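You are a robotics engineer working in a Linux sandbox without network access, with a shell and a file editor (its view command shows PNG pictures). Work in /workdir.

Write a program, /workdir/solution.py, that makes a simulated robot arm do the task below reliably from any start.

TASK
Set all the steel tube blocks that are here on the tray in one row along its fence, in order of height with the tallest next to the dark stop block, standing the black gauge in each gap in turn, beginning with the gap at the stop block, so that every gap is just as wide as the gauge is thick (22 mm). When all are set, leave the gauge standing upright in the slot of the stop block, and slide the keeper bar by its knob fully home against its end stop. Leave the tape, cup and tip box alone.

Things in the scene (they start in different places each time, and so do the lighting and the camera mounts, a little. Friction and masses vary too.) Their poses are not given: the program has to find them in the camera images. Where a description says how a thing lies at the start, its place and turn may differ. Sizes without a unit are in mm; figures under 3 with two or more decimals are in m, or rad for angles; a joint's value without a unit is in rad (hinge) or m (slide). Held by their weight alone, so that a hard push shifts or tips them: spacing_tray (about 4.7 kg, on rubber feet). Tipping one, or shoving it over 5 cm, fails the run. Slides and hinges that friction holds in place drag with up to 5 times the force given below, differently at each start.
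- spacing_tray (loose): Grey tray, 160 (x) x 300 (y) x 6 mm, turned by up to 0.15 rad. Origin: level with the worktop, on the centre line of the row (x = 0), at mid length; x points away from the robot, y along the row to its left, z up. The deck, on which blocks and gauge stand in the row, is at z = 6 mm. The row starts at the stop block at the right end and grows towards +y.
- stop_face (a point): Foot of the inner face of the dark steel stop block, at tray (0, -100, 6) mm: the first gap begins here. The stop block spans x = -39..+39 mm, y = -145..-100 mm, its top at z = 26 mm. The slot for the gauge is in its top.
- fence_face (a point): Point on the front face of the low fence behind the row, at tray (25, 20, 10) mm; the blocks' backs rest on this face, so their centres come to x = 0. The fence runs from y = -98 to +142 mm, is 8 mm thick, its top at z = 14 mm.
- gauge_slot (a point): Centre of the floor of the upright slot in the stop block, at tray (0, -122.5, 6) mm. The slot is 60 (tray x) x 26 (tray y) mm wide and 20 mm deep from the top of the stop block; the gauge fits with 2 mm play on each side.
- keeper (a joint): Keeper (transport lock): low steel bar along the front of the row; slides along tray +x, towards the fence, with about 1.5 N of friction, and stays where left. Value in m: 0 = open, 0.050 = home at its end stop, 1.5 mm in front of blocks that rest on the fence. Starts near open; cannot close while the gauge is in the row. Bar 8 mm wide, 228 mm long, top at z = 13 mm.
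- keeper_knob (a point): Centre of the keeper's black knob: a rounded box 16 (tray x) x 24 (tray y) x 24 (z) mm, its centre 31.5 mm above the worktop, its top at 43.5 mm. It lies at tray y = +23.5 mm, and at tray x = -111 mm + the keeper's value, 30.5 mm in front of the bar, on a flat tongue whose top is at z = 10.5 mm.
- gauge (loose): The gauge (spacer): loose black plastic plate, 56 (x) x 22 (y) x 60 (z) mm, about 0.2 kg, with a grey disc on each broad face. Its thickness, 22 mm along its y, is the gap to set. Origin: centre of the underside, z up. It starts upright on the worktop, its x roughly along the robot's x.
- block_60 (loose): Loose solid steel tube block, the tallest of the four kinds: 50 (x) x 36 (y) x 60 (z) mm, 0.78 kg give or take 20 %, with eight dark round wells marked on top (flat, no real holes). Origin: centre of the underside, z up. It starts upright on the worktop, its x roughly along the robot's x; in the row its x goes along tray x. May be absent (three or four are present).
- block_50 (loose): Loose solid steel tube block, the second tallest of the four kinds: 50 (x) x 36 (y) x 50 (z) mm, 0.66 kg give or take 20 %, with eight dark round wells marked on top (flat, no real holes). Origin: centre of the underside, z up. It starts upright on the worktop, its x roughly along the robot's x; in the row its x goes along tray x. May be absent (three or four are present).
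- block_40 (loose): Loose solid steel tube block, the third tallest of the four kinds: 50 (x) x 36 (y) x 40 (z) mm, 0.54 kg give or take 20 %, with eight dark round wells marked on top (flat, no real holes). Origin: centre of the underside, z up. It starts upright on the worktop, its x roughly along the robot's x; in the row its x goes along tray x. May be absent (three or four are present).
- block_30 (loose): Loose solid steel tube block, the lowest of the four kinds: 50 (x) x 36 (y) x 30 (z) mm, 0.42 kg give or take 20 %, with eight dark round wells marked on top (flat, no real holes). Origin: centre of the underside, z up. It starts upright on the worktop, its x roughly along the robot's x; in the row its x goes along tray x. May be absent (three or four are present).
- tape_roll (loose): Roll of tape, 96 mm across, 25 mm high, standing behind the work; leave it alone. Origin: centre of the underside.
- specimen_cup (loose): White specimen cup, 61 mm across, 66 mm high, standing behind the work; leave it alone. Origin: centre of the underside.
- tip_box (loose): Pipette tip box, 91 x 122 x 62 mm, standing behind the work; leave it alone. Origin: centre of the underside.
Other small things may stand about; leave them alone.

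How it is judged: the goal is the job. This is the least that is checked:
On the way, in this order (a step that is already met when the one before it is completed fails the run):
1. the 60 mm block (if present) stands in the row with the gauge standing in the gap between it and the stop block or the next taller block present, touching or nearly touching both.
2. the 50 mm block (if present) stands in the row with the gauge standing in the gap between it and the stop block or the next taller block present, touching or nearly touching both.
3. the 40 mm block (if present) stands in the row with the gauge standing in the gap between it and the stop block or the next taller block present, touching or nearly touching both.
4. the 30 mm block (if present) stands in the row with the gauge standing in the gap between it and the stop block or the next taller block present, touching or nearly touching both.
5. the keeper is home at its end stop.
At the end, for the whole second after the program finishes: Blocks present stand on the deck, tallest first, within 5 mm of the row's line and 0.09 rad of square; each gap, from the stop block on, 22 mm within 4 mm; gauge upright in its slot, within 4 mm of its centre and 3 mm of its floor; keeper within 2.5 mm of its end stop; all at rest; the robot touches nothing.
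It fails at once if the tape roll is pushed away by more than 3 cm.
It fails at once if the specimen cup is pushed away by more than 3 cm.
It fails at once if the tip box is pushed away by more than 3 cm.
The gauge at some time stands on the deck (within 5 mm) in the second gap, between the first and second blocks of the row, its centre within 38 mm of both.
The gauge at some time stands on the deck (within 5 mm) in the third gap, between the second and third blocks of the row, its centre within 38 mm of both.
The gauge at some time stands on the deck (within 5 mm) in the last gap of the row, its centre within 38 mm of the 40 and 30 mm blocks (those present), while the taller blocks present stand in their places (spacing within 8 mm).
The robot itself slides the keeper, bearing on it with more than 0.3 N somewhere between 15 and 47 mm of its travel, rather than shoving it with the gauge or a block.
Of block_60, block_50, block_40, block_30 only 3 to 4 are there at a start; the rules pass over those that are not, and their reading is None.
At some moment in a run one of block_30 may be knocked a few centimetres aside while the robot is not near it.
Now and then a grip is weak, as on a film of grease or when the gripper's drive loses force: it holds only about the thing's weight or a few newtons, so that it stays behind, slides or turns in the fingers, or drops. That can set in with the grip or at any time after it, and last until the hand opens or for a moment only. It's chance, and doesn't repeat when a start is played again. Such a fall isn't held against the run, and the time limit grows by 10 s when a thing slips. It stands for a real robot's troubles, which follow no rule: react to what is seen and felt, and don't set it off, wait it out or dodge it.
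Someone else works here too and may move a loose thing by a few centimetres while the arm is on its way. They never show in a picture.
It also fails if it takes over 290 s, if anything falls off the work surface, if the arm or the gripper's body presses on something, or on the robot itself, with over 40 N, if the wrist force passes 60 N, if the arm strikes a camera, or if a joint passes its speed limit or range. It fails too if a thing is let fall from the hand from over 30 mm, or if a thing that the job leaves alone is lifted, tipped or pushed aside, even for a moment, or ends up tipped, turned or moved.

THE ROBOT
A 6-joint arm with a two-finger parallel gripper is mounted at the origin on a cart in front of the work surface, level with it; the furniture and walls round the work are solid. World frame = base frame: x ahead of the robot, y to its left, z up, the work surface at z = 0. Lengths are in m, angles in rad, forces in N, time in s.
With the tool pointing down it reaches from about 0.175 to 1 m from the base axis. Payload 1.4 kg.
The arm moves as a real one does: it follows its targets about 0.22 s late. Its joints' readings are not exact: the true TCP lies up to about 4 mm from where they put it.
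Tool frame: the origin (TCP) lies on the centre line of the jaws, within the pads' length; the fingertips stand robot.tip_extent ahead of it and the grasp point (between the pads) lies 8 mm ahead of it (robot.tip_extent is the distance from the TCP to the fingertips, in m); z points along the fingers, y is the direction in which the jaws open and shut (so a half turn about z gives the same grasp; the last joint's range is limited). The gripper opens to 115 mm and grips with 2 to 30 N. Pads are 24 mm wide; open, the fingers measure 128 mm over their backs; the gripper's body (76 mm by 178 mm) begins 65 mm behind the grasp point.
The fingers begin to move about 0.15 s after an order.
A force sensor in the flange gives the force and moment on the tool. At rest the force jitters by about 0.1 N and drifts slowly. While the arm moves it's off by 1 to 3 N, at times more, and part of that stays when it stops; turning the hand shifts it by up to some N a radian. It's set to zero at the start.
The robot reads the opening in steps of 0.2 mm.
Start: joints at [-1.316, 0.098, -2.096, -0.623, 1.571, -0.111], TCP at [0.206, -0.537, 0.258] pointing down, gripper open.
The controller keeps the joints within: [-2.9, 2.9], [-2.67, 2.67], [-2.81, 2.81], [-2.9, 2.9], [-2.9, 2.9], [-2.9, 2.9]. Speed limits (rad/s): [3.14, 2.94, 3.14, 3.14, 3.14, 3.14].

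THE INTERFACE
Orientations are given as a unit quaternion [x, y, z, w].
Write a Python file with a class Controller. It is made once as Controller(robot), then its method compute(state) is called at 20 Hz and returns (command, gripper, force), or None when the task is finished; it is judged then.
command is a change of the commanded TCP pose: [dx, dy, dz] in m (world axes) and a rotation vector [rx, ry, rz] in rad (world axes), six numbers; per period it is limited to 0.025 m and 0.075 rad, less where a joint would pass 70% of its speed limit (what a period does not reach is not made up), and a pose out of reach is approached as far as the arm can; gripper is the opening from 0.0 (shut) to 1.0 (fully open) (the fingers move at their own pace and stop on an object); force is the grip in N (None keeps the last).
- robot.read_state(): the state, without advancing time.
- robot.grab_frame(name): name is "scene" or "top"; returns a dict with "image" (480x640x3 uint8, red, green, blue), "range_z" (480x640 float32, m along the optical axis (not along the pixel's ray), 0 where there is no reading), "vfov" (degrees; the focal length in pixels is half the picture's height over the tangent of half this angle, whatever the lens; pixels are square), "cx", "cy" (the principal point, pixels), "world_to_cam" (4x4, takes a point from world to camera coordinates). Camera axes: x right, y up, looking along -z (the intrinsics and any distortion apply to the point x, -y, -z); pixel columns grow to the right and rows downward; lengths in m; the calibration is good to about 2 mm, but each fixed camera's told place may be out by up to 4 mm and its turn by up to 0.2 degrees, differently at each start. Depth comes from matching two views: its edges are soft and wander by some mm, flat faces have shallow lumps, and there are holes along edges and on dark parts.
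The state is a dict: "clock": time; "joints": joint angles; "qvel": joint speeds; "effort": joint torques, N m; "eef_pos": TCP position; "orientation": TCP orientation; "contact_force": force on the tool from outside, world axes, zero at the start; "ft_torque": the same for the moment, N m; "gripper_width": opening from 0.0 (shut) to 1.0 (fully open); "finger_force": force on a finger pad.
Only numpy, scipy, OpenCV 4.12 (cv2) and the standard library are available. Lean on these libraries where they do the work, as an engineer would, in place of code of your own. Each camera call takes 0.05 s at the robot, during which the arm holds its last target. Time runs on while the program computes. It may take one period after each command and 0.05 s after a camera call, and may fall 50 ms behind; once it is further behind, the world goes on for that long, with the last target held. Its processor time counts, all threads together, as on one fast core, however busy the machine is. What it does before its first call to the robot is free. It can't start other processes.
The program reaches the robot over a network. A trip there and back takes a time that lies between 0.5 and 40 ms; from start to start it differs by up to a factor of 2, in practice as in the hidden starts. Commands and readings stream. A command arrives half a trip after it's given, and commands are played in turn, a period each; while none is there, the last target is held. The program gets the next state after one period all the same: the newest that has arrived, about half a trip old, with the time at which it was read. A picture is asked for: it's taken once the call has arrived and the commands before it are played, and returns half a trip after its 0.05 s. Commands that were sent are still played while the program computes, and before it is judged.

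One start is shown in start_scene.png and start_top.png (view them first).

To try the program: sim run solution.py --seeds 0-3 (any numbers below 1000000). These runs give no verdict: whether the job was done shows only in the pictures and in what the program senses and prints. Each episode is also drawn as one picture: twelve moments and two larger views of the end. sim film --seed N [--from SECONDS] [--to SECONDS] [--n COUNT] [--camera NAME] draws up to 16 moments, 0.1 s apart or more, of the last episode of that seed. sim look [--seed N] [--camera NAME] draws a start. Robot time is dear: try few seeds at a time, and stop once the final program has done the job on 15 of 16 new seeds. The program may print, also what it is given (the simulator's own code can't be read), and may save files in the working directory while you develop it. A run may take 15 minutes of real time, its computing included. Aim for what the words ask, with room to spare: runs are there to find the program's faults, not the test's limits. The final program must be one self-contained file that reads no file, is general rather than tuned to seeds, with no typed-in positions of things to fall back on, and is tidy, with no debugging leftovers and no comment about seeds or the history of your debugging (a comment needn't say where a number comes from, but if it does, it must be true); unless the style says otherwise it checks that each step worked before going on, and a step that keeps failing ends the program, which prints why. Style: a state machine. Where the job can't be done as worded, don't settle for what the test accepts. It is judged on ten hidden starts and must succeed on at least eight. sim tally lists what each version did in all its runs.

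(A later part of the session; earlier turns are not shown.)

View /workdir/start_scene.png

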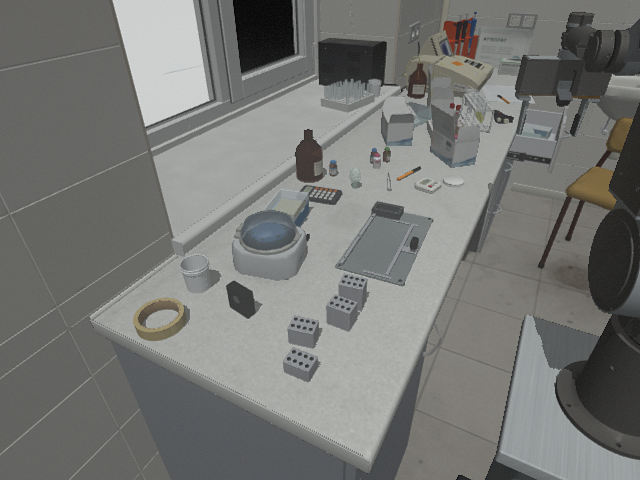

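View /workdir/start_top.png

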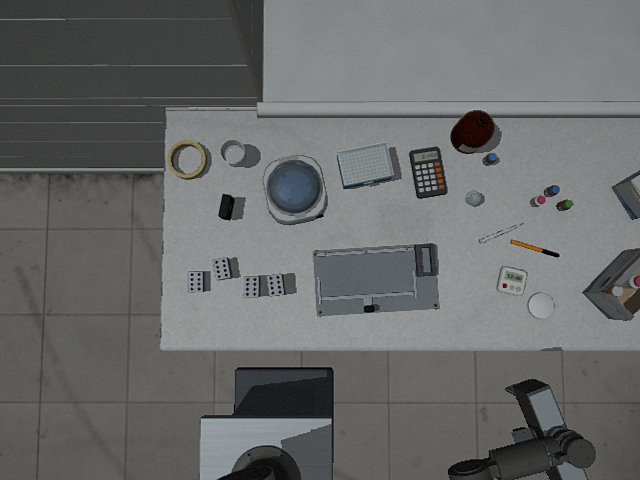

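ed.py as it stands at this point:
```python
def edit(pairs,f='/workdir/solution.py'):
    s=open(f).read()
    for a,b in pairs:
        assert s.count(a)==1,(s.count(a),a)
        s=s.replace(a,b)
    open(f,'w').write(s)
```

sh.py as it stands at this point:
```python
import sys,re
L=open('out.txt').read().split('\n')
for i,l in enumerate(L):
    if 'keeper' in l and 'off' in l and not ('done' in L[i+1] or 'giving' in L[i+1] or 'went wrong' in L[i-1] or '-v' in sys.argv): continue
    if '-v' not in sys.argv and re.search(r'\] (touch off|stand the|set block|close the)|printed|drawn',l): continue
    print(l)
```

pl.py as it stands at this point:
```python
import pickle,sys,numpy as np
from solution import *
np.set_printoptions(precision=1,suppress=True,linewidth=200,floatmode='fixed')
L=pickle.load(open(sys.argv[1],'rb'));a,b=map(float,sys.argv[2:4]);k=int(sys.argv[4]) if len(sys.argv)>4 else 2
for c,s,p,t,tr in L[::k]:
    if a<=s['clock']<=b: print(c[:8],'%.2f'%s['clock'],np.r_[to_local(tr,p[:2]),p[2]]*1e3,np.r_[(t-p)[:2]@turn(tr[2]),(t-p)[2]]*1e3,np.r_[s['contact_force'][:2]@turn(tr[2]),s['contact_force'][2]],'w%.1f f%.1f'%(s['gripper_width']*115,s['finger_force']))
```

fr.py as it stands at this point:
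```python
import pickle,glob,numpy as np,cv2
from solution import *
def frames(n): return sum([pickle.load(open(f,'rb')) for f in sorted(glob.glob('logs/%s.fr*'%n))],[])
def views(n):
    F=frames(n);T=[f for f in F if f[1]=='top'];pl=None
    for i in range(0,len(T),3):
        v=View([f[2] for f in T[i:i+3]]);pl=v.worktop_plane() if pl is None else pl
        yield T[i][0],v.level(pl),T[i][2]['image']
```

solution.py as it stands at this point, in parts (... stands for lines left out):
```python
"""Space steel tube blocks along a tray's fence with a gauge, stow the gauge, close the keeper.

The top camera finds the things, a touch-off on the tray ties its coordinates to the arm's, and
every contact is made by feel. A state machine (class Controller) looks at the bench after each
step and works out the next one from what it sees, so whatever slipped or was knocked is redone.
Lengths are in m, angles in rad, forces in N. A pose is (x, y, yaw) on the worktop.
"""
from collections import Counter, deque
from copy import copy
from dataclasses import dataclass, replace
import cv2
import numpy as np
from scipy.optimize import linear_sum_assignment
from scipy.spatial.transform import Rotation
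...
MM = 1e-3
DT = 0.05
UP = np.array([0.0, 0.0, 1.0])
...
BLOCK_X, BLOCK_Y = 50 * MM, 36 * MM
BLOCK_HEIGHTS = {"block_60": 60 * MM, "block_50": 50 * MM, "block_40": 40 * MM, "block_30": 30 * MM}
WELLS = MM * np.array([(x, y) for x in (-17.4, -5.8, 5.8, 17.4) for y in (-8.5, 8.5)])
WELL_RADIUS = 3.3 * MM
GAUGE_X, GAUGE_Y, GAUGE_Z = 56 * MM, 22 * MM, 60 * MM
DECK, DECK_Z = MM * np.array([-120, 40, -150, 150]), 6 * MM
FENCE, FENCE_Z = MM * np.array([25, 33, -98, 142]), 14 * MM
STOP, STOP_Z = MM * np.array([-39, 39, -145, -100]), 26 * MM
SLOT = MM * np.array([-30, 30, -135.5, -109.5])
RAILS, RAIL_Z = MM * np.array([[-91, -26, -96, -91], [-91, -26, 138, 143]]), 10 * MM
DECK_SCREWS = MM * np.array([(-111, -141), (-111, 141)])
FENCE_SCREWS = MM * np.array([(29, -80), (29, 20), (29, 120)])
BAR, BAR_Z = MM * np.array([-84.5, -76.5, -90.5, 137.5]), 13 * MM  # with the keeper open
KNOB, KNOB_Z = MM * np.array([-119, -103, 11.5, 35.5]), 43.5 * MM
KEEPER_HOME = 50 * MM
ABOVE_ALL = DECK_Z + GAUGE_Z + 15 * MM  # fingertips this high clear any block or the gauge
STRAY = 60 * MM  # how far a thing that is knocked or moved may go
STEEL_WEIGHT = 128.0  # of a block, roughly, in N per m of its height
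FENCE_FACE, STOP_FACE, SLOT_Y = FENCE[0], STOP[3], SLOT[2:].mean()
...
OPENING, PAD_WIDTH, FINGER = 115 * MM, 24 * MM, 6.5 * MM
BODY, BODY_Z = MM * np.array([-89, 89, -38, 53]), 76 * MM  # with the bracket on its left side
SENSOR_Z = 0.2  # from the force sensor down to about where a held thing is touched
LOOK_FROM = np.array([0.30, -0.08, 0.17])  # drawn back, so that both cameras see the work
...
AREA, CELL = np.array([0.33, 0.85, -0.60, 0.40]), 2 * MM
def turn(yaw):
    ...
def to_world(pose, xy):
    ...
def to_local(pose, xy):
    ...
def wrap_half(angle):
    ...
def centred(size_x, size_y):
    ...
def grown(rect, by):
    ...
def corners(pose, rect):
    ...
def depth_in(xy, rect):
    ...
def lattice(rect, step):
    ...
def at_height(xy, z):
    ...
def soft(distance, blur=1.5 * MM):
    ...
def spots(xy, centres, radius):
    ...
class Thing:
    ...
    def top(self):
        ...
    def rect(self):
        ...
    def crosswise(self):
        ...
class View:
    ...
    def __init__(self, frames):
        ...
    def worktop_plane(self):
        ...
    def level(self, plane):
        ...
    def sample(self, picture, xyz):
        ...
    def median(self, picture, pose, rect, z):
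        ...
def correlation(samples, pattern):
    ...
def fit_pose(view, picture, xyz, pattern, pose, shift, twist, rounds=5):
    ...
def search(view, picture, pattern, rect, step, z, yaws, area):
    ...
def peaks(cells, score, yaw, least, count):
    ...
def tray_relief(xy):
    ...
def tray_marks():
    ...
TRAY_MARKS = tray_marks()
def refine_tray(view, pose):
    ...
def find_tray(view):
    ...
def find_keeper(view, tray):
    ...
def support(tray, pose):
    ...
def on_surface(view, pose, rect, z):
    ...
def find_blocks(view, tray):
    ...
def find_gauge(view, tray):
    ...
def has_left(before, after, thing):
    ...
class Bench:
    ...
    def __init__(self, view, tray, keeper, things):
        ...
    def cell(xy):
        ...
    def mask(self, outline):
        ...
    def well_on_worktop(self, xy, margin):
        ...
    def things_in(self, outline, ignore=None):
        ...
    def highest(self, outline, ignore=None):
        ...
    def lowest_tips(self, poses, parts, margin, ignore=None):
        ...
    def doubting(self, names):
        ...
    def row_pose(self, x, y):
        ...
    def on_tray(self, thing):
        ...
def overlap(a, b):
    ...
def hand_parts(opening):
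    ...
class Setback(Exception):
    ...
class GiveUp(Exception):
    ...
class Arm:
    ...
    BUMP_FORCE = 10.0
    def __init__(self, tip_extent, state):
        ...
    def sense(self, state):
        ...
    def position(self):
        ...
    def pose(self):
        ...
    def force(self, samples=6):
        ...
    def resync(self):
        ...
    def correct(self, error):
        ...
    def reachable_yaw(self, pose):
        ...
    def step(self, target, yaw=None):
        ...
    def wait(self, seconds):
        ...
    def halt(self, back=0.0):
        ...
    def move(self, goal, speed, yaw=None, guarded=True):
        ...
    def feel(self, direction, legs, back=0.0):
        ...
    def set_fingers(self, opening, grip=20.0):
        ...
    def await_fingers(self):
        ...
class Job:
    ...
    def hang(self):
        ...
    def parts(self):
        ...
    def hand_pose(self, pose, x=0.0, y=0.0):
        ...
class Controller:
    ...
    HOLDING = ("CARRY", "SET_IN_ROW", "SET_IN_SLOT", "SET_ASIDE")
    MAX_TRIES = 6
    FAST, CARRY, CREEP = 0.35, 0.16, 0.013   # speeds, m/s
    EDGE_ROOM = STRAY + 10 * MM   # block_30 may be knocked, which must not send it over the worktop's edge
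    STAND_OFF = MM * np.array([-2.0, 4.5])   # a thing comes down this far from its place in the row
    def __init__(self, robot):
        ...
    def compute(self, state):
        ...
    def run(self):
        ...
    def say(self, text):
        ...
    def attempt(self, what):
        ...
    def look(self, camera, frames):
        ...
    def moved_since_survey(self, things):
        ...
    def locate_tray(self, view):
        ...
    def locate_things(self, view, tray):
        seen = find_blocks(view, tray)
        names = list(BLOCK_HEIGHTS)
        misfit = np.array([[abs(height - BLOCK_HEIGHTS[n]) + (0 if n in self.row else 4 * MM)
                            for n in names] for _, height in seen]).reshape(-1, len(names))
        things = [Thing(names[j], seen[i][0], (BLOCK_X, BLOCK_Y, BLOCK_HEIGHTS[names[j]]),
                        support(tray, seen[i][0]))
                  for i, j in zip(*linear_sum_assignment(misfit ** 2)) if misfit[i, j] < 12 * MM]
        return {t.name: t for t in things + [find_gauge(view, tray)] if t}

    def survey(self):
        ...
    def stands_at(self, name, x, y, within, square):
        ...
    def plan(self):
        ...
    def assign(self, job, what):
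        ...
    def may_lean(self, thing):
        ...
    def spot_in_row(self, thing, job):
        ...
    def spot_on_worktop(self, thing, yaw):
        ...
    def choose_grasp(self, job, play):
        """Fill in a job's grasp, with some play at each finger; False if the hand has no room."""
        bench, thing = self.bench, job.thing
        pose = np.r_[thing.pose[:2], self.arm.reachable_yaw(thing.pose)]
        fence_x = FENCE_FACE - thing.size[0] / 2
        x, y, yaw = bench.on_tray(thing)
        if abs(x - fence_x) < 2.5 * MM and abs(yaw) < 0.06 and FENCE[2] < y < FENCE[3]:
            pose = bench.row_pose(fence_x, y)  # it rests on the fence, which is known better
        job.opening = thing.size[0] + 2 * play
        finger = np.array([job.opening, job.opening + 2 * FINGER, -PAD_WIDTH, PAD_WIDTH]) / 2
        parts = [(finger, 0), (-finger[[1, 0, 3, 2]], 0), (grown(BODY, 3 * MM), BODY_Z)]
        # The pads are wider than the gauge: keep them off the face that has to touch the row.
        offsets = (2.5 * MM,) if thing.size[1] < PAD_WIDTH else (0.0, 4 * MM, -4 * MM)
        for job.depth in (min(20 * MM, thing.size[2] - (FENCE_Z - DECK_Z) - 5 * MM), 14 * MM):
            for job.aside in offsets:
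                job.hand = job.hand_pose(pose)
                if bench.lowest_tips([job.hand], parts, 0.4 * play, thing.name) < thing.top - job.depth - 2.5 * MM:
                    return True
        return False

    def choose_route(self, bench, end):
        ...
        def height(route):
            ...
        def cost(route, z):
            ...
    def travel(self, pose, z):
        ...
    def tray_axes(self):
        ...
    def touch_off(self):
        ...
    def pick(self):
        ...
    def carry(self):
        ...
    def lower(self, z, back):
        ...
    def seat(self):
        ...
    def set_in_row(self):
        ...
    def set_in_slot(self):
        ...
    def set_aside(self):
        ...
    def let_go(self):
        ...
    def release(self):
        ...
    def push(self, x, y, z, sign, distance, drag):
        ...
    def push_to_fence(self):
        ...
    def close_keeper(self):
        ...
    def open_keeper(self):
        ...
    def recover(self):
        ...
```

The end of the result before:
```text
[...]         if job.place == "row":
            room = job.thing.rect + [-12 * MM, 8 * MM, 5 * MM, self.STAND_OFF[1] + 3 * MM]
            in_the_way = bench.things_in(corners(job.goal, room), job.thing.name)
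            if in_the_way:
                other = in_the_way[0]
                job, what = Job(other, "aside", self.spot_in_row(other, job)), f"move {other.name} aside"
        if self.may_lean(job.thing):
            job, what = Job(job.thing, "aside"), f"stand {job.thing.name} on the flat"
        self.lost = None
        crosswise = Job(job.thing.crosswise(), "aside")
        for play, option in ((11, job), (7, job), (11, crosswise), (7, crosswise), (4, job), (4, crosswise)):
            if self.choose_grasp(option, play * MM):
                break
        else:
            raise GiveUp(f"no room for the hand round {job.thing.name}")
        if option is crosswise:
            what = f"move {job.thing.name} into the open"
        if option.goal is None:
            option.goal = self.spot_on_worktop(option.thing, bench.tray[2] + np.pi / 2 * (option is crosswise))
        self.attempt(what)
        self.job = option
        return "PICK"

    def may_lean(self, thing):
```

```bash
cd /workdir; python3 - <<'E'
from ed import edit
edit([("offsets = (2.5 * MM,)","offsets = (3.5 * MM,)"),
("""        seen = find_blocks(view, tray)
        names = list(BLOCK_HEIGHTS)
        misfit = np.array([[abs(height - BLOCK_HEIGHTS[n]) + (0 if n in self.row else 4 * MM)
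                            for n in names] for _, height in seen]).reshape(-1, len(names))
""","""        \"\"\"The gauge and the blocks by name; blocks are told apart by their heights.\"\"\"
        seen = find_blocks(view, tray)
        names = self.row if 0 < len(seen) <= len(self.row) else list(BLOCK_HEIGHTS)
        misfit = abs(np.subtract.outer([height for _, height in seen], [BLOCK_HEIGHTS[n] for n in names]))
"""),("if misfit[i, j] < 12 * MM]","if misfit[i, j] < 13 * MM]"),
("every contact is made by feel. A state","contacts are made by feel. A state"),
])
E
sim run solution.py --seeds 100-107 > out.txt; python3 sh.py
```

```text
seed 100: ran (144.29 s, 1.21 s of it while the program computed)
  peaks (forces smoothed over 0.04 s; joint_speed as a share of its limit): {'wrist_N': 21.39, 'joint_speed': 0.44}
    [143.0 s] gaps [21.4 21.8 22.5] mm, keeper at 49.4 mm
    [143.0 s] done
seed 101: ran (171.7 s, 1.68 s of it while the program computed)
  peaks (forces smoothed over 0.04 s; joint_speed as a share of its limit): {'wrist_N': 22.37, 'joint_speed': 0.45}; upsets: ['block_30 knocked at 33.3 s']
    [ 51.5 s] move block_30 in from the edge
    [116.9 s] CARRY went wrong: the grip does not hold it
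    [127.2 s] CARRY went wrong: it slipped out of the fingers
    [170.4 s] gaps [22.4 22.1 22.6] mm, keeper at 50.0 mm
    [170.4 s] done
seed 102: ran (170.55 s, 1.55 s of it while the program computed)
  peaks (forces smoothed over 0.04 s; joint_speed as a share of its limit): {'wrist_N': 28.95, 'joint_speed': 0.47}; upsets: ['block_60 was moved 26 mm at 12.7 s', 'block_30 knocked at 56.9 s']
    [169.2 s] gaps [21.8 21.8 22.5 22.8] mm, keeper at 48.0 mm
    [169.2 s] done
seed 103: ran (154.62 s, 1.37 s of it while the program computed)
  peaks (forces smoothed over 0.04 s; joint_speed as a share of its limit): {'wrist_N': 22.46, 'joint_speed': 0.46}; upsets: ['block_60 was moved 18 mm at 13.7 s', 'block_30 knocked at 36.4 s']
    [ 50.8 s] move block_30 in from the edge
    [153.3 s] gaps [21.7 21.8 22.9] mm, keeper at 49.4 mm
    [153.3 s] done
seed 104: ran (163.43 s, 1.31 s of it while the program computed)
  peaks (forces smoothed over 0.04 s; joint_speed as a share of its limit): {'wrist_N': 21.08, 'joint_speed': 0.44}; upsets: ['block_30 knocked at 30.7 s']
    [162.1 s] gaps [22.  21.3 22.8] mm, keeper at 48.8 mm
    [162.1 s] done
seed 105: ran (141.86 s, 1.29 s of it while the program computed)
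  peaks (forces smoothed over 0.04 s; joint_speed as a share of its limit): {'wrist_N': 28.45, 'joint_speed': 0.46}; upsets: ['block_60 was moved 29 mm at 14.4 s']
    [140.5 s] gaps [21.5 22.1 22.5] mm, keeper at 49.0 mm
    [140.5 s] done
seed 106: ran (139.41 s, 1.61 s of it while the program computed)
  peaks (forces smoothed over 0.04 s; joint_speed as a share of its limit): {'wrist_N': 28.85, 'joint_speed': 0.45}; upsets: ['block_30 knocked at 54.1 s']
    [138.1 s] gaps [21.9 22.4 22.9] mm, keeper at 49.4 mm
    [138.1 s] done
seed 107: ran (146.16 s, 1.22 s of it while the program computed)
  peaks (forces smoothed over 0.04 s; joint_speed as a share of its limit): {'wrist_N': 26.62, 'joint_speed': 0.43}; upsets: ['block_30 knocked at 21.6 s']
    [144.8 s] gaps [21.7 21.5 23. ] mm, keeper at 49.0 mm
    [144.8 s] done
8 run
```

```bash
cd /workdir; grep -A16 -E "^seed (101|104): " out.txt | grep -v drawn| cut -c1-90; rm logs/*; cat solution.py dbg.py > dev.py; sim run dev.py --seeds 102,104 > out2.txt; grep -E "keeper .* off|^seed|logs" out2.txt | cut -c1-140
```

```text
seed 101: ran (171.7 s, 1.68 s of it while the program computed)
  peaks (forces smoothed over 0.04 s; joint_speed as a share of its limit): {'wrist_N': 22
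  printed:
    [  0.9 s] touch off on the tray
    [ 11.5 s] stand the gauge in the gap for block_50
    [ 33.0 s] set block_50 against the gauge
    [ 51.5 s] move block_30 in from the edge
    [ 62.5 s] stand the gauge in the gap for block_40
    [ 78.5 s] set block_40 against the gauge
    [ 96.2 s] stand the gauge in the gap for block_30
    [111.9 s] set block_30 against the gauge
    [116.9 s] CARRY went wrong: the grip does not hold it
    [121.8 s] set block_30 against the gauge
    [127.2 s] CARRY went wrong: it slipped out of the fingers
    [129.9 s] set block_30 against the gauge
    [144.9 s] stand the gauge in its slot
    [159.6 s] close the keeper
--
seed 104: ran (163.43 s, 1.31 s of it while the program computed)
  peaks (forces smoothed over 0.04 s; joint_speed as a share of its limit): {'wrist_N': 21
  printed:
    [  0.9 s] touch off on the tray
    [ 11.9 s] stand the gauge in the gap for block_50
    [ 34.3 s] set block_50 against the gauge
    [ 51.5 s] stand the gauge in the gap for block_40
    [ 68.0 s] set block_40 against the gauge
    [ 85.6 s] set block_40 against the gauge
    [102.3 s] stand the gauge in the gap for block_30
    [118.5 s] set block_30 against the gauge
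    [136.0 s] stand the gauge in its slot
    [151.1 s] close the keeper
    [162.1 s] gaps [22.  21.3 22.8] mm, keeper at 48.8 mm
    [162.1 s] done
seed 105: ran (141.86 s, 1.29 s of it while the program computed)
  peaks (forces smoothed over 0.04 s; joint_speed as a share of its limit): {'wrist_N': 28
seed 102: ran (171.0 s, 1.71 s of it while the program computed)
            keeper 4.8 off [ 0.  0. 19.]
            keeper 4.8 off [-5.5 -5.1 20.6]
           ge(-3.4 -88.9 0.014) keeper 4.8 off [-5.6 -5.1 20.6]
           60(-0.9 -59.7 -0.008) ge(-3.5 -90.4 0.013) keeper 4.8 off [-5.4 -5.1 20.6]
           60(-1.4 -59.7 -0.010) ge(-3.2 -29.9 0.018) keeper 4.8 off [-5.2 -5.1 20.6]
           60(-1.3 -60.3 -0.002) 50(-1.0 -1.2 0.005) ge(-3.4 -30.2 0.054) keeper 4.8 off [-5.1 -5.1 20.6]
           60(-1.3 -60.3 0.005) 50(-1.1 -1.6 -0.002) ge(-4.3 29.0 -0.010) keeper 4.8 off [-4.9 -5.2 20.6]
           40(-1.1 57.2 0.002) 60(-1.3 -60.4 0.005) 50(-1.1 -2.4 0.002) ge(-4.5 27.6 0.035) keeper 4.8 off [-4.8 -5.2 20.6]
           60(-1.2 -60.3 0.002) 50(-1.2 -2.3 -0.006) 40(-1.1 56.3 -0.002) ge(-4.8 85.4 -0.031) keeper 4.8 off [-4.5 -5.2 20.6]
           60(-1.3 -60.4 0.002) 30(-1.5 114.9 -0.002) 50(-1.2 -2.3 -0.006) 40(-0.9 55.7 0.005) ge(-4.5 84.0 0.052) keeper 4.8 off [-4.6 -5.2
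           60(-1.3 -60.3 0.002) 30(-1.5 114.9 0.002) 40(-0.9 56.1 -0.002) 50(-1.2 -2.3 -0.006) ge(1.6 -123.4 0.014) keeper 4.8 off [-4.6 -5.
           60(-1.3 -60.4 0.002) 30(-1.5 114.9 0.002) 40(-0.9 56.1 0.002) 50(-1.2 -2.3 -0.006) ge(2.0 -123.4 0.016) keeper 48.0 off [-4.6 -5.
    /workdir/logs/477_246
seed 104: ran (46.66 s, 0.65 s of it while the program computed)
            keeper 6.6 off [ 0.  0. 19.]
            keeper 6.6 off [ 2.5 -2.8 21. ]
           ge(-4.5 -83.6 0.014) keeper 6.6 off [ 2.5 -2.8 21. ]
    /workdir/logs/567_327
seed 102 drawn, picture: /workdir/pics/film_65_102.png
seed 104 drawn, picture: /workdir/pics/film_65_104.png
```

```bash
cd /workdir; grep -A22 "^seed 104: " out2.txt | cut -c1-200; python3 pl.py logs/477_246.log 163.5 168 3 | tail -22; python3 pl.py logs/567_327.log 22 33 3; python3 - <<'E'
from fr import *
o=[]
for n in('477_246','567_327'):
    V=list(views(n));tr=find_tray(V[0][1])[0];v=V[-1][1] 
    for v in (V[0][1],V[-1][1]):
      a=v.sample(v.grey,at_height(to_world(tr,lattice(np.array([-.13,.06,-.16,.16]),.0004)),.013))[::-1,::-1]*1.3;o.append(a)
cv2.imwrite('a.png',np.vstack([np.hstack(o[:2]),np.hstack(o[2:])]).clip(0,255).astype(np.uint8))
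E
```

View /workdir/a.png

```text
seed 104: ran (46.66 s, 0.65 s of it while the program computed)
  peaks (forces smoothed over 0.04 s; joint_speed as a share of its limit): {'wrist_N': 21.07, 'joint_speed': 0.38}; upsets: ['block_30 knocked at 30.7 s']
  printed:
            keeper 6.6 off [ 0.  0. 19.]
    [  0.9 s] touch off on the tray
            keeper 6.6 off [ 2.5 -2.8 21. ]
    [ 11.9 s] stand the gauge in the gap for block_50
    [ 26.4 s] SET_IN_ROW went wrong: it has slid in the fingers or rests on something
           ge(-4.5 -83.6 0.014) keeper 6.6 off [ 2.5 -2.8 21. ]
    [ 31.1 s] stand gauge on the flat
    [ 44.9 s] giving up: cannot see gauge standing upright
    /workdir/logs/567_327
    weak [21.0]
seed 102 drawn, picture: /workdir/pics/film_65_102.png
seed 104 drawn, picture: /workdir/pics/film_65_104.png
2 run
CLOSE_KE 164.83 [-93.7  23.4  26.1] [ 6.8  0.1 -0.1] [-2.8 -2.4  1.2] w0.4 f1.5
CLOSE_KE 164.98 [-90.0  23.4  26.1] [ 6.8  0.1 -0.1] [-3.8 -1.9  1.8] w0.4 f1.5
CLOSE_KE 165.13 [-86.3  23.4  26.1] [ 6.8  0.1 -0.1] [-3.4 -2.2  0.9] w0.4 f1.5
CLOSE_KE 165.28 [-82.5  23.4  26.1] [ 3.6  0.1 -0.1] [-3.2 -2.2  1.0] w0.4 f1.5
CLOSE_KE 165.43 [-79.9  23.4  26.1] [ 1.6  0.1 -0.1] [-3.3 -2.6  1.4] w0.4 f1.5
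CLOSE_KE 165.58 [-79.0  23.5  26.1] [ 1.3  0.0 -0.1] [-3.1 -2.5  1.1] w0.4 f1.4
CLOSE_KE 165.73 [-78.3  23.5  26.1] [ 1.2  0.0 -0.1] [-3.1 -2.4  1.4] w0.4 f1.4
CLOSE_KE 165.88 [-77.6  23.5  26.1] [ 1.1  0.0 -0.1] [-3.4 -1.6  1.4] w0.4 f1.4
CLOSE_KE 166.03 [-77.0  23.5  26.1] [ 1.1  0.0 -0.1] [-3.3 -1.1  1.3] w0.4 f1.4
CLOSE_KE 166.18 [-76.7  23.4  26.0] [ 1.4  0.1 -0.0] [-7.3 -0.8  5.0] w0.4 f3.5
CLOSE_KE 166.33 [-76.6  23.4  26.0] [1.9 0.1 0.0] [-10.9  -0.2   8.8] w0.4 f5.4
CLOSE_KE 166.48 [-76.6  23.4  25.9] [-4.0  0.1  0.1] [-14.6   0.6  13.3] w0.4 f7.5
CLOSE_KE 166.63 [-76.6  23.4  25.9] [-4.0  0.1  0.1] [-11.1  -0.2  12.5] w0.4 f5.9
CLOSE_KE 166.78 [-78.2  24.4  25.4] [-2.4 -0.9  0.6] [-0.6  0.1 -0.2] w0.4 f0.0
CLOSE_KE 166.93 [-79.8  24.3  25.6] [-0.8 -0.8  0.4] [-0.7  0.7  0.2] w0.4 f0.0
CLOSE_KE 167.08 [-80.1  23.7  26.0] [-0.5 -0.2  0.4] [-0.2  0.6 -0.0] w0.4 f0.0
CLOSE_KE 167.23 [-80.3  23.5  26.2] [-0.2  0.0 10.5] [-0.3  0.3  0.1] w0.4 f0.0
CLOSE_KE 167.38 [-81.0  23.7  28.6] [ 0.4 -0.2 28.3] [-0.4  0.2 -1.0] w0.4 f0.0
CLOSE_KE 167.53 [-81.0  23.7  41.6] [ 0.5 -0.2 34.0] [-0.6 -0.5  0.2] w0.4 f0.0
CLOSE_KE 167.68 [-80.1  23.1  61.6] [-0.4  0.4 19.4] [-0.1  0.7 -0.8] w0.4 f0.0
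SURVEY 167.83 [-79.5  22.7  77.2] [-3.0  3.2  5.4] [-0.2  0.7 -0.2] w0.4 f0.0
SURVEY 167.98 [-80.6  23.4  80.9] [-14.2  17.7  11.9] [-0.5  0.6 -0.2] w0.4 f0.0
CARRY 22.07 [-46.2 305.4  89.1] [  4.7 -44.0  -0.1] [-0.3  0.1 -2.1] w55.9 f20.0
CARRY 22.22 [-43.5 281.8  89.9] [  4.4 -44.0  -0.9] [ 1.7 -0.1 -1.0] w55.9 f20.0
CARRY 22.37 [-40.7 258.2  89.7] [  4.2 -44.0  -0.7] [-0.1  0.2 -0.8] w55.9 f20.0
CARRY 22.52 [-38.3 234.6  89.2] [  4.4 -44.0  -0.2] [-0.2 -1.8 -2.2] w55.9 f20.0
CARRY 22.67 [-35.8 211.0  89.1] [  4.4 -44.0  -0.1] [ 0.4 -0.4 -1.5] w55.9 f20.0
CARRY 22.82 [-33.3 187.4  89.1] [  4.3 -44.0  -0.1] [-0.5 -0.5 -1.7] w55.9 f20.0
CARRY 22.97 [-30.8 163.8  89.1] [  4.3 -44.0  -0.1] [ 0.0 -0.9 -0.9] w55.9 f20.0
CARRY 23.12 [-28.2 140.2  89.1] [  4.3 -44.1  -0.1] [ 2.0 -0.0 -2.1] w55.9 f20.0
CARRY 23.27 [-25.7 116.6  89.1] [  4.3 -44.1  -0.1] [ 0.4 -1.7 -0.7] w55.9 f20.0
CARRY 23.42 [-23.2  93.0  89.1] [  4.3 -44.1  -0.1] [-1.5 -0.6 -2.2] w55.9 f20.0
CARRY 23.57 [-20.7  69.4  89.1] [  4.3 -44.1  -0.1] [ 0.3 -0.0 -1.7] w55.9 f20.0
CARRY 23.72 [-18.2  45.7  89.1] [  4.3 -44.1  -0.1] [ 0.1 -2.1 -1.3] w55.9 f20.0
CARRY 23.87 [-15.7  22.1  89.1] [  4.4 -44.1  -0.1] [ 0.5 -0.9 -1.1] w55.9 f20.0
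CARRY 24.02 [-13.1  -1.5  89.1] [  4.4 -44.1  -0.1] [-0.4 -1.1 -2.4] w55.9 f20.0
CARRY 24.17 [-10.6 -25.1  89.1] [  4.3 -43.6  -0.1] [-0.5 -0.4 -1.7] w55.9 f20.0
CARRY 24.32 [ -8.1 -48.7  89.1] [  3.1 -31.9  -0.1] [-0.7 -0.6 -2.3] w55.9 f20.0
CARRY 24.47 [ -5.8 -69.2  89.1] [  0.8 -11.8  -0.1] [-0.5 -0.9 -2.9] w55.9 f20.0
SET_IN_R 24.62 [ -5.3 -78.2  88.8] [ 0.3 -2.8 -0.3] [-0.1 -1.2 -2.0] w55.9 f20.0
SET_IN_R 24.77 [ -5.3 -79.8  88.9] [ 0.3 -1.2 -9.9] [-0.1 -1.0 -2.1] w55.9 f20.0
SET_IN_R 24.92 [ -4.7 -80.5  86.8] [ -0.3  -0.5 -13.8] [-0.1 -0.1 -2.1] w55.9 f20.0
SET_IN_R 25.07 [ -4.9 -80.7  78.0] [-0.1 -0.3 -7.6] [-0.5 -0.8 -1.3] w55.9 f20.0
SET_IN_R 25.22 [ -5.1 -80.9  72.4] [ 0.1 -0.1 -4.7] [-0.7 -0.5 -1.8] w55.9 f20.0
SET_IN_R 25.37 [ -4.7 -81.3  70.5] [-0.3  0.3 -5.5] [-0.4 -0.6 -1.5] w55.9 f20.0
SET_IN_R 25.52 [ -4.7 -81.3  68.0] [-0.3  0.3 -5.7] [ 0.4 -0.1 -2.1] w55.9 f20.0
SET_IN_R 25.67 [ -4.9 -81.2  64.9] [-0.1  0.2 -5.2] [-0.6 -0.7 -1.7] w55.9 f20.0
SET_IN_R 25.82 [ -4.9 -81.1  62.1] [-0.1  0.1 -5.1] [-0.6 -0.9 -1.8] w55.9 f20.0
SET_IN_R 25.97 [ -4.9 -81.1  59.5] [-0.1  0.1 -5.1] [ 0.2 -1.1 -1.5] w55.9 f20.0
SET_IN_R 26.12 [ -5.0 -81.1  56.8] [-0.0  0.1 -5.1] [-0.0 -0.9 -1.1] w55.9 f20.0
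SET_IN_R 26.27 [ -5.0 -81.1  54.0] [ 0.0  0.1 -5.0] [-0.3 -0.8 -1.7] w55.9 f20.0
RECOVER 26.42 [ -4.2 -81.7  52.7] [-0.8  0.7  2.0] [-1.8  0.3  8.6] w55.9 f20.0
RECOVER 26.57 [ -3.9 -81.9  52.8] [-1.1  0.9  1.9] [ 1.0 -1.5  2.3] w55.9 f20.0
RECOVER 26.72 [ -5.1 -81.0  53.0] [ 0.1 -0.0  1.1] [-0.5 -0.8 -2.0] w55.9 f20.0
RECOVER 26.87 [ -5.3 -80.9  53.7] [ 0.3 -0.1 -1.5] [-0.4 -1.3 -1.7] w55.9 f20.0
RECOVER 27.02 [ -5.3 -80.9  53.8] [ 0.3 -0.1 -3.5] [-0.5 -1.1 -2.2] w55.9 f20.0
RECOVER 27.17 [ -5.0 -81.1  52.8] [-0.0  0.1 -4.4] [-2.1  0.9  4.7] w55.9 f20.0
RECOVER 27.32 [ -3.6 -82.2  52.7] [-1.4  1.2  0.0] [-2.6  0.4 10.7] w55.9 f20.0
RECOVER 27.47 [ -3.6 -82.1  52.8] [-1.4  1.1 -0.1] [ 0.6 -1.0  3.3] w55.9 f20.0
RECOVER 27.62 [ -4.2 -81.7  52.8] [-0.8  0.7 -0.0] [ 0.6 -1.4  1.7] w55.9 f20.0
RECOVER 27.77 [ -5.1 -81.0  52.2] [0.1 0.0 0.5] [ 0.6 -0.7 -0.2] w62.3 f0.0
RECOVER 27.92 [ -5.4 -80.8  52.1] [ 0.4 -0.2  0.7] [ 0.2 -0.7  0.2] w69.6 f0.0
RECOVER 28.07 [ -5.3 -80.8  52.4] [ 0.3 -0.2  0.8] [-0.1 -1.3  0.2] w70.0 f0.0
RECOVER 28.22 [ -5.3 -80.9  52.5] [ 0.3 -0.1 11.2] [-0.1 -1.1  0.2] w70.0 f0.0
RECOVER 28.37 [ -5.5 -80.7  54.9] [ 0.5 -0.3 24.1] [ 0.3 -0.8 -0.3] w70.0 f0.0
SURVEY 28.52 [ -5.3 -80.9  67.1] [ 0.2 -0.0 14.0] [ 0.0 -0.1  0.0] w70.0 f0.0
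SURVEY 28.67 [ -4.2 -81.6  79.7] [-6.1  6.1  2.9] [-0.7 -1.2  0.2] w70.0 f0.0
SURVEY 28.82 [ -5.5 -80.7  82.0] [-24.9  25.9   6.9] [-0.0 -1.5  0.1] w70.0 f0.0
SURVEY 28.97 [-15.8 -71.3  82.7] [-46.8  49.8  16.1] [ 0.4 -1.7 -0.0] w70.0 f0.0
SURVEY 29.12 [-37.7 -48.5  89.4] [-59.4  62.6  20.1] [-1.6 -1.4  1.6] w70.0 f0.0
SURVEY 29.27 [-68.5 -16.3  99.8] [-63.2  66.2  20.4] [ 1.1 -0.1  1.5] w70.0 f0.0
SURVEY 29.42 [-102.2   18.7  110.9] [-64.1  66.8  20.0] [-1.0 -0.2 -0.1] w70.0 f0.0
SURVEY 29.57 [-136.5   54.3  121.9] [-64.4  66.9  19.7] [-2.3 -2.3 -0.0] w70.0 f0.0
SURVEY 29.72 [-170.8   90.0  132.9] [-64.6  66.8  19.3] [ 2.4 -0.8 -1.5] w70.0 f0.0
SURVEY 29.87 [-205.6  125.9  143.7] [-62.2  64.2  18.5] [ 0.4 -1.8 -1.2] w70.0 f0.0
SURVEY 30.02 [-239.9  161.4  154.4] [-47.9  49.5  14.0] [ 0.4 -1.3  0.3] w70.0 f0.0
SURVEY 30.17 [-268.8  191.2  164.0] [-24.1  25.0   5.9] [ 0.1 -0.7 -0.6] w70.0 f0.0
SURVEY 30.32 [-285.3  208.2  169.9] [-7.8  8.1  0.1] [-0.8  0.9  0.8] w70.0 f0.0
SURVEY 30.47 [-291.0  214.1  170.9] [-2.1  2.2 -0.9] [ 0.4  0.2 -0.6] w70.0 f0.0
SURVEY 31.05 [-293.0  216.1  170.0] [-0.1  0.2  0.0] [-0.4 -1.1  0.0] w70.0 f0.0
PICK 31.20 [-293.0  216.2  170.1] [ 2.3 -2.2 -0.8] [-0.2 -0.9 -0.5] w70.0 f0.0
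PICK 31.35 [-292.9  216.1  169.9] [ 16.8 -17.1  -5.1] [-0.5 -0.7 -0.4] w75.2 f0.0
PICK 31.50 [-287.0  210.6  169.3] [ 40.5 -41.8 -13.6] [ 0.1 -0.4 -0.2] w77.9 f0.0
PICK 31.65 [-269.1  192.9  165.2] [ 57.2 -59.6 -20.1] [-0.4  0.2  0.1] w77.9 f0.0
PICK 31.80 [-240.5  164.1  156.1] [ 63.5 -66.3 -21.7] [ 0.0 -0.4  0.0] w77.9 f0.0
PICK 31.95 [-207.3  130.1  144.8] [ 65.0 -67.9 -21.0] [ 0.6 -0.1 -0.2] w77.9 f0.0
PICK 32.10 [-172.8   94.8  133.7] [ 65.3 -68.2 -20.6] [-0.3 -1.9  0.6] w77.9 f0.0
PICK 32.25 [-137.9   59.2  122.7] [ 65.3 -68.1 -20.4] [-0.3 -2.9  1.2] w77.9 f0.0
PICK 32.40 [-102.7   23.3  112.1] [ 64.2 -67.1 -20.2] [-1.1 -0.8 -0.0] w77.9 f0.0
PICK 32.55 [-68.0 -12.2 101.1] [ 54.8 -57.4 -17.0] [-0.5  1.2  0.0] w77.9 f0.0
PICK 32.70 [-35.9 -45.2  90.8] [ 32.1 -34.2  -9.6] [-0.0 -1.7 -0.5] w77.9 f0.0
PICK 32.85 [-14.2 -67.7  83.1] [ 11.2 -12.4  -2.1] [-0.3 -1.9  1.2] w77.9 f0.0
PICK 33.00 [ -6.1 -76.5  80.0] [ 3.1 -3.6  1.0] [ 0.3 -1.7  0.0] w77.9 f0.0
```

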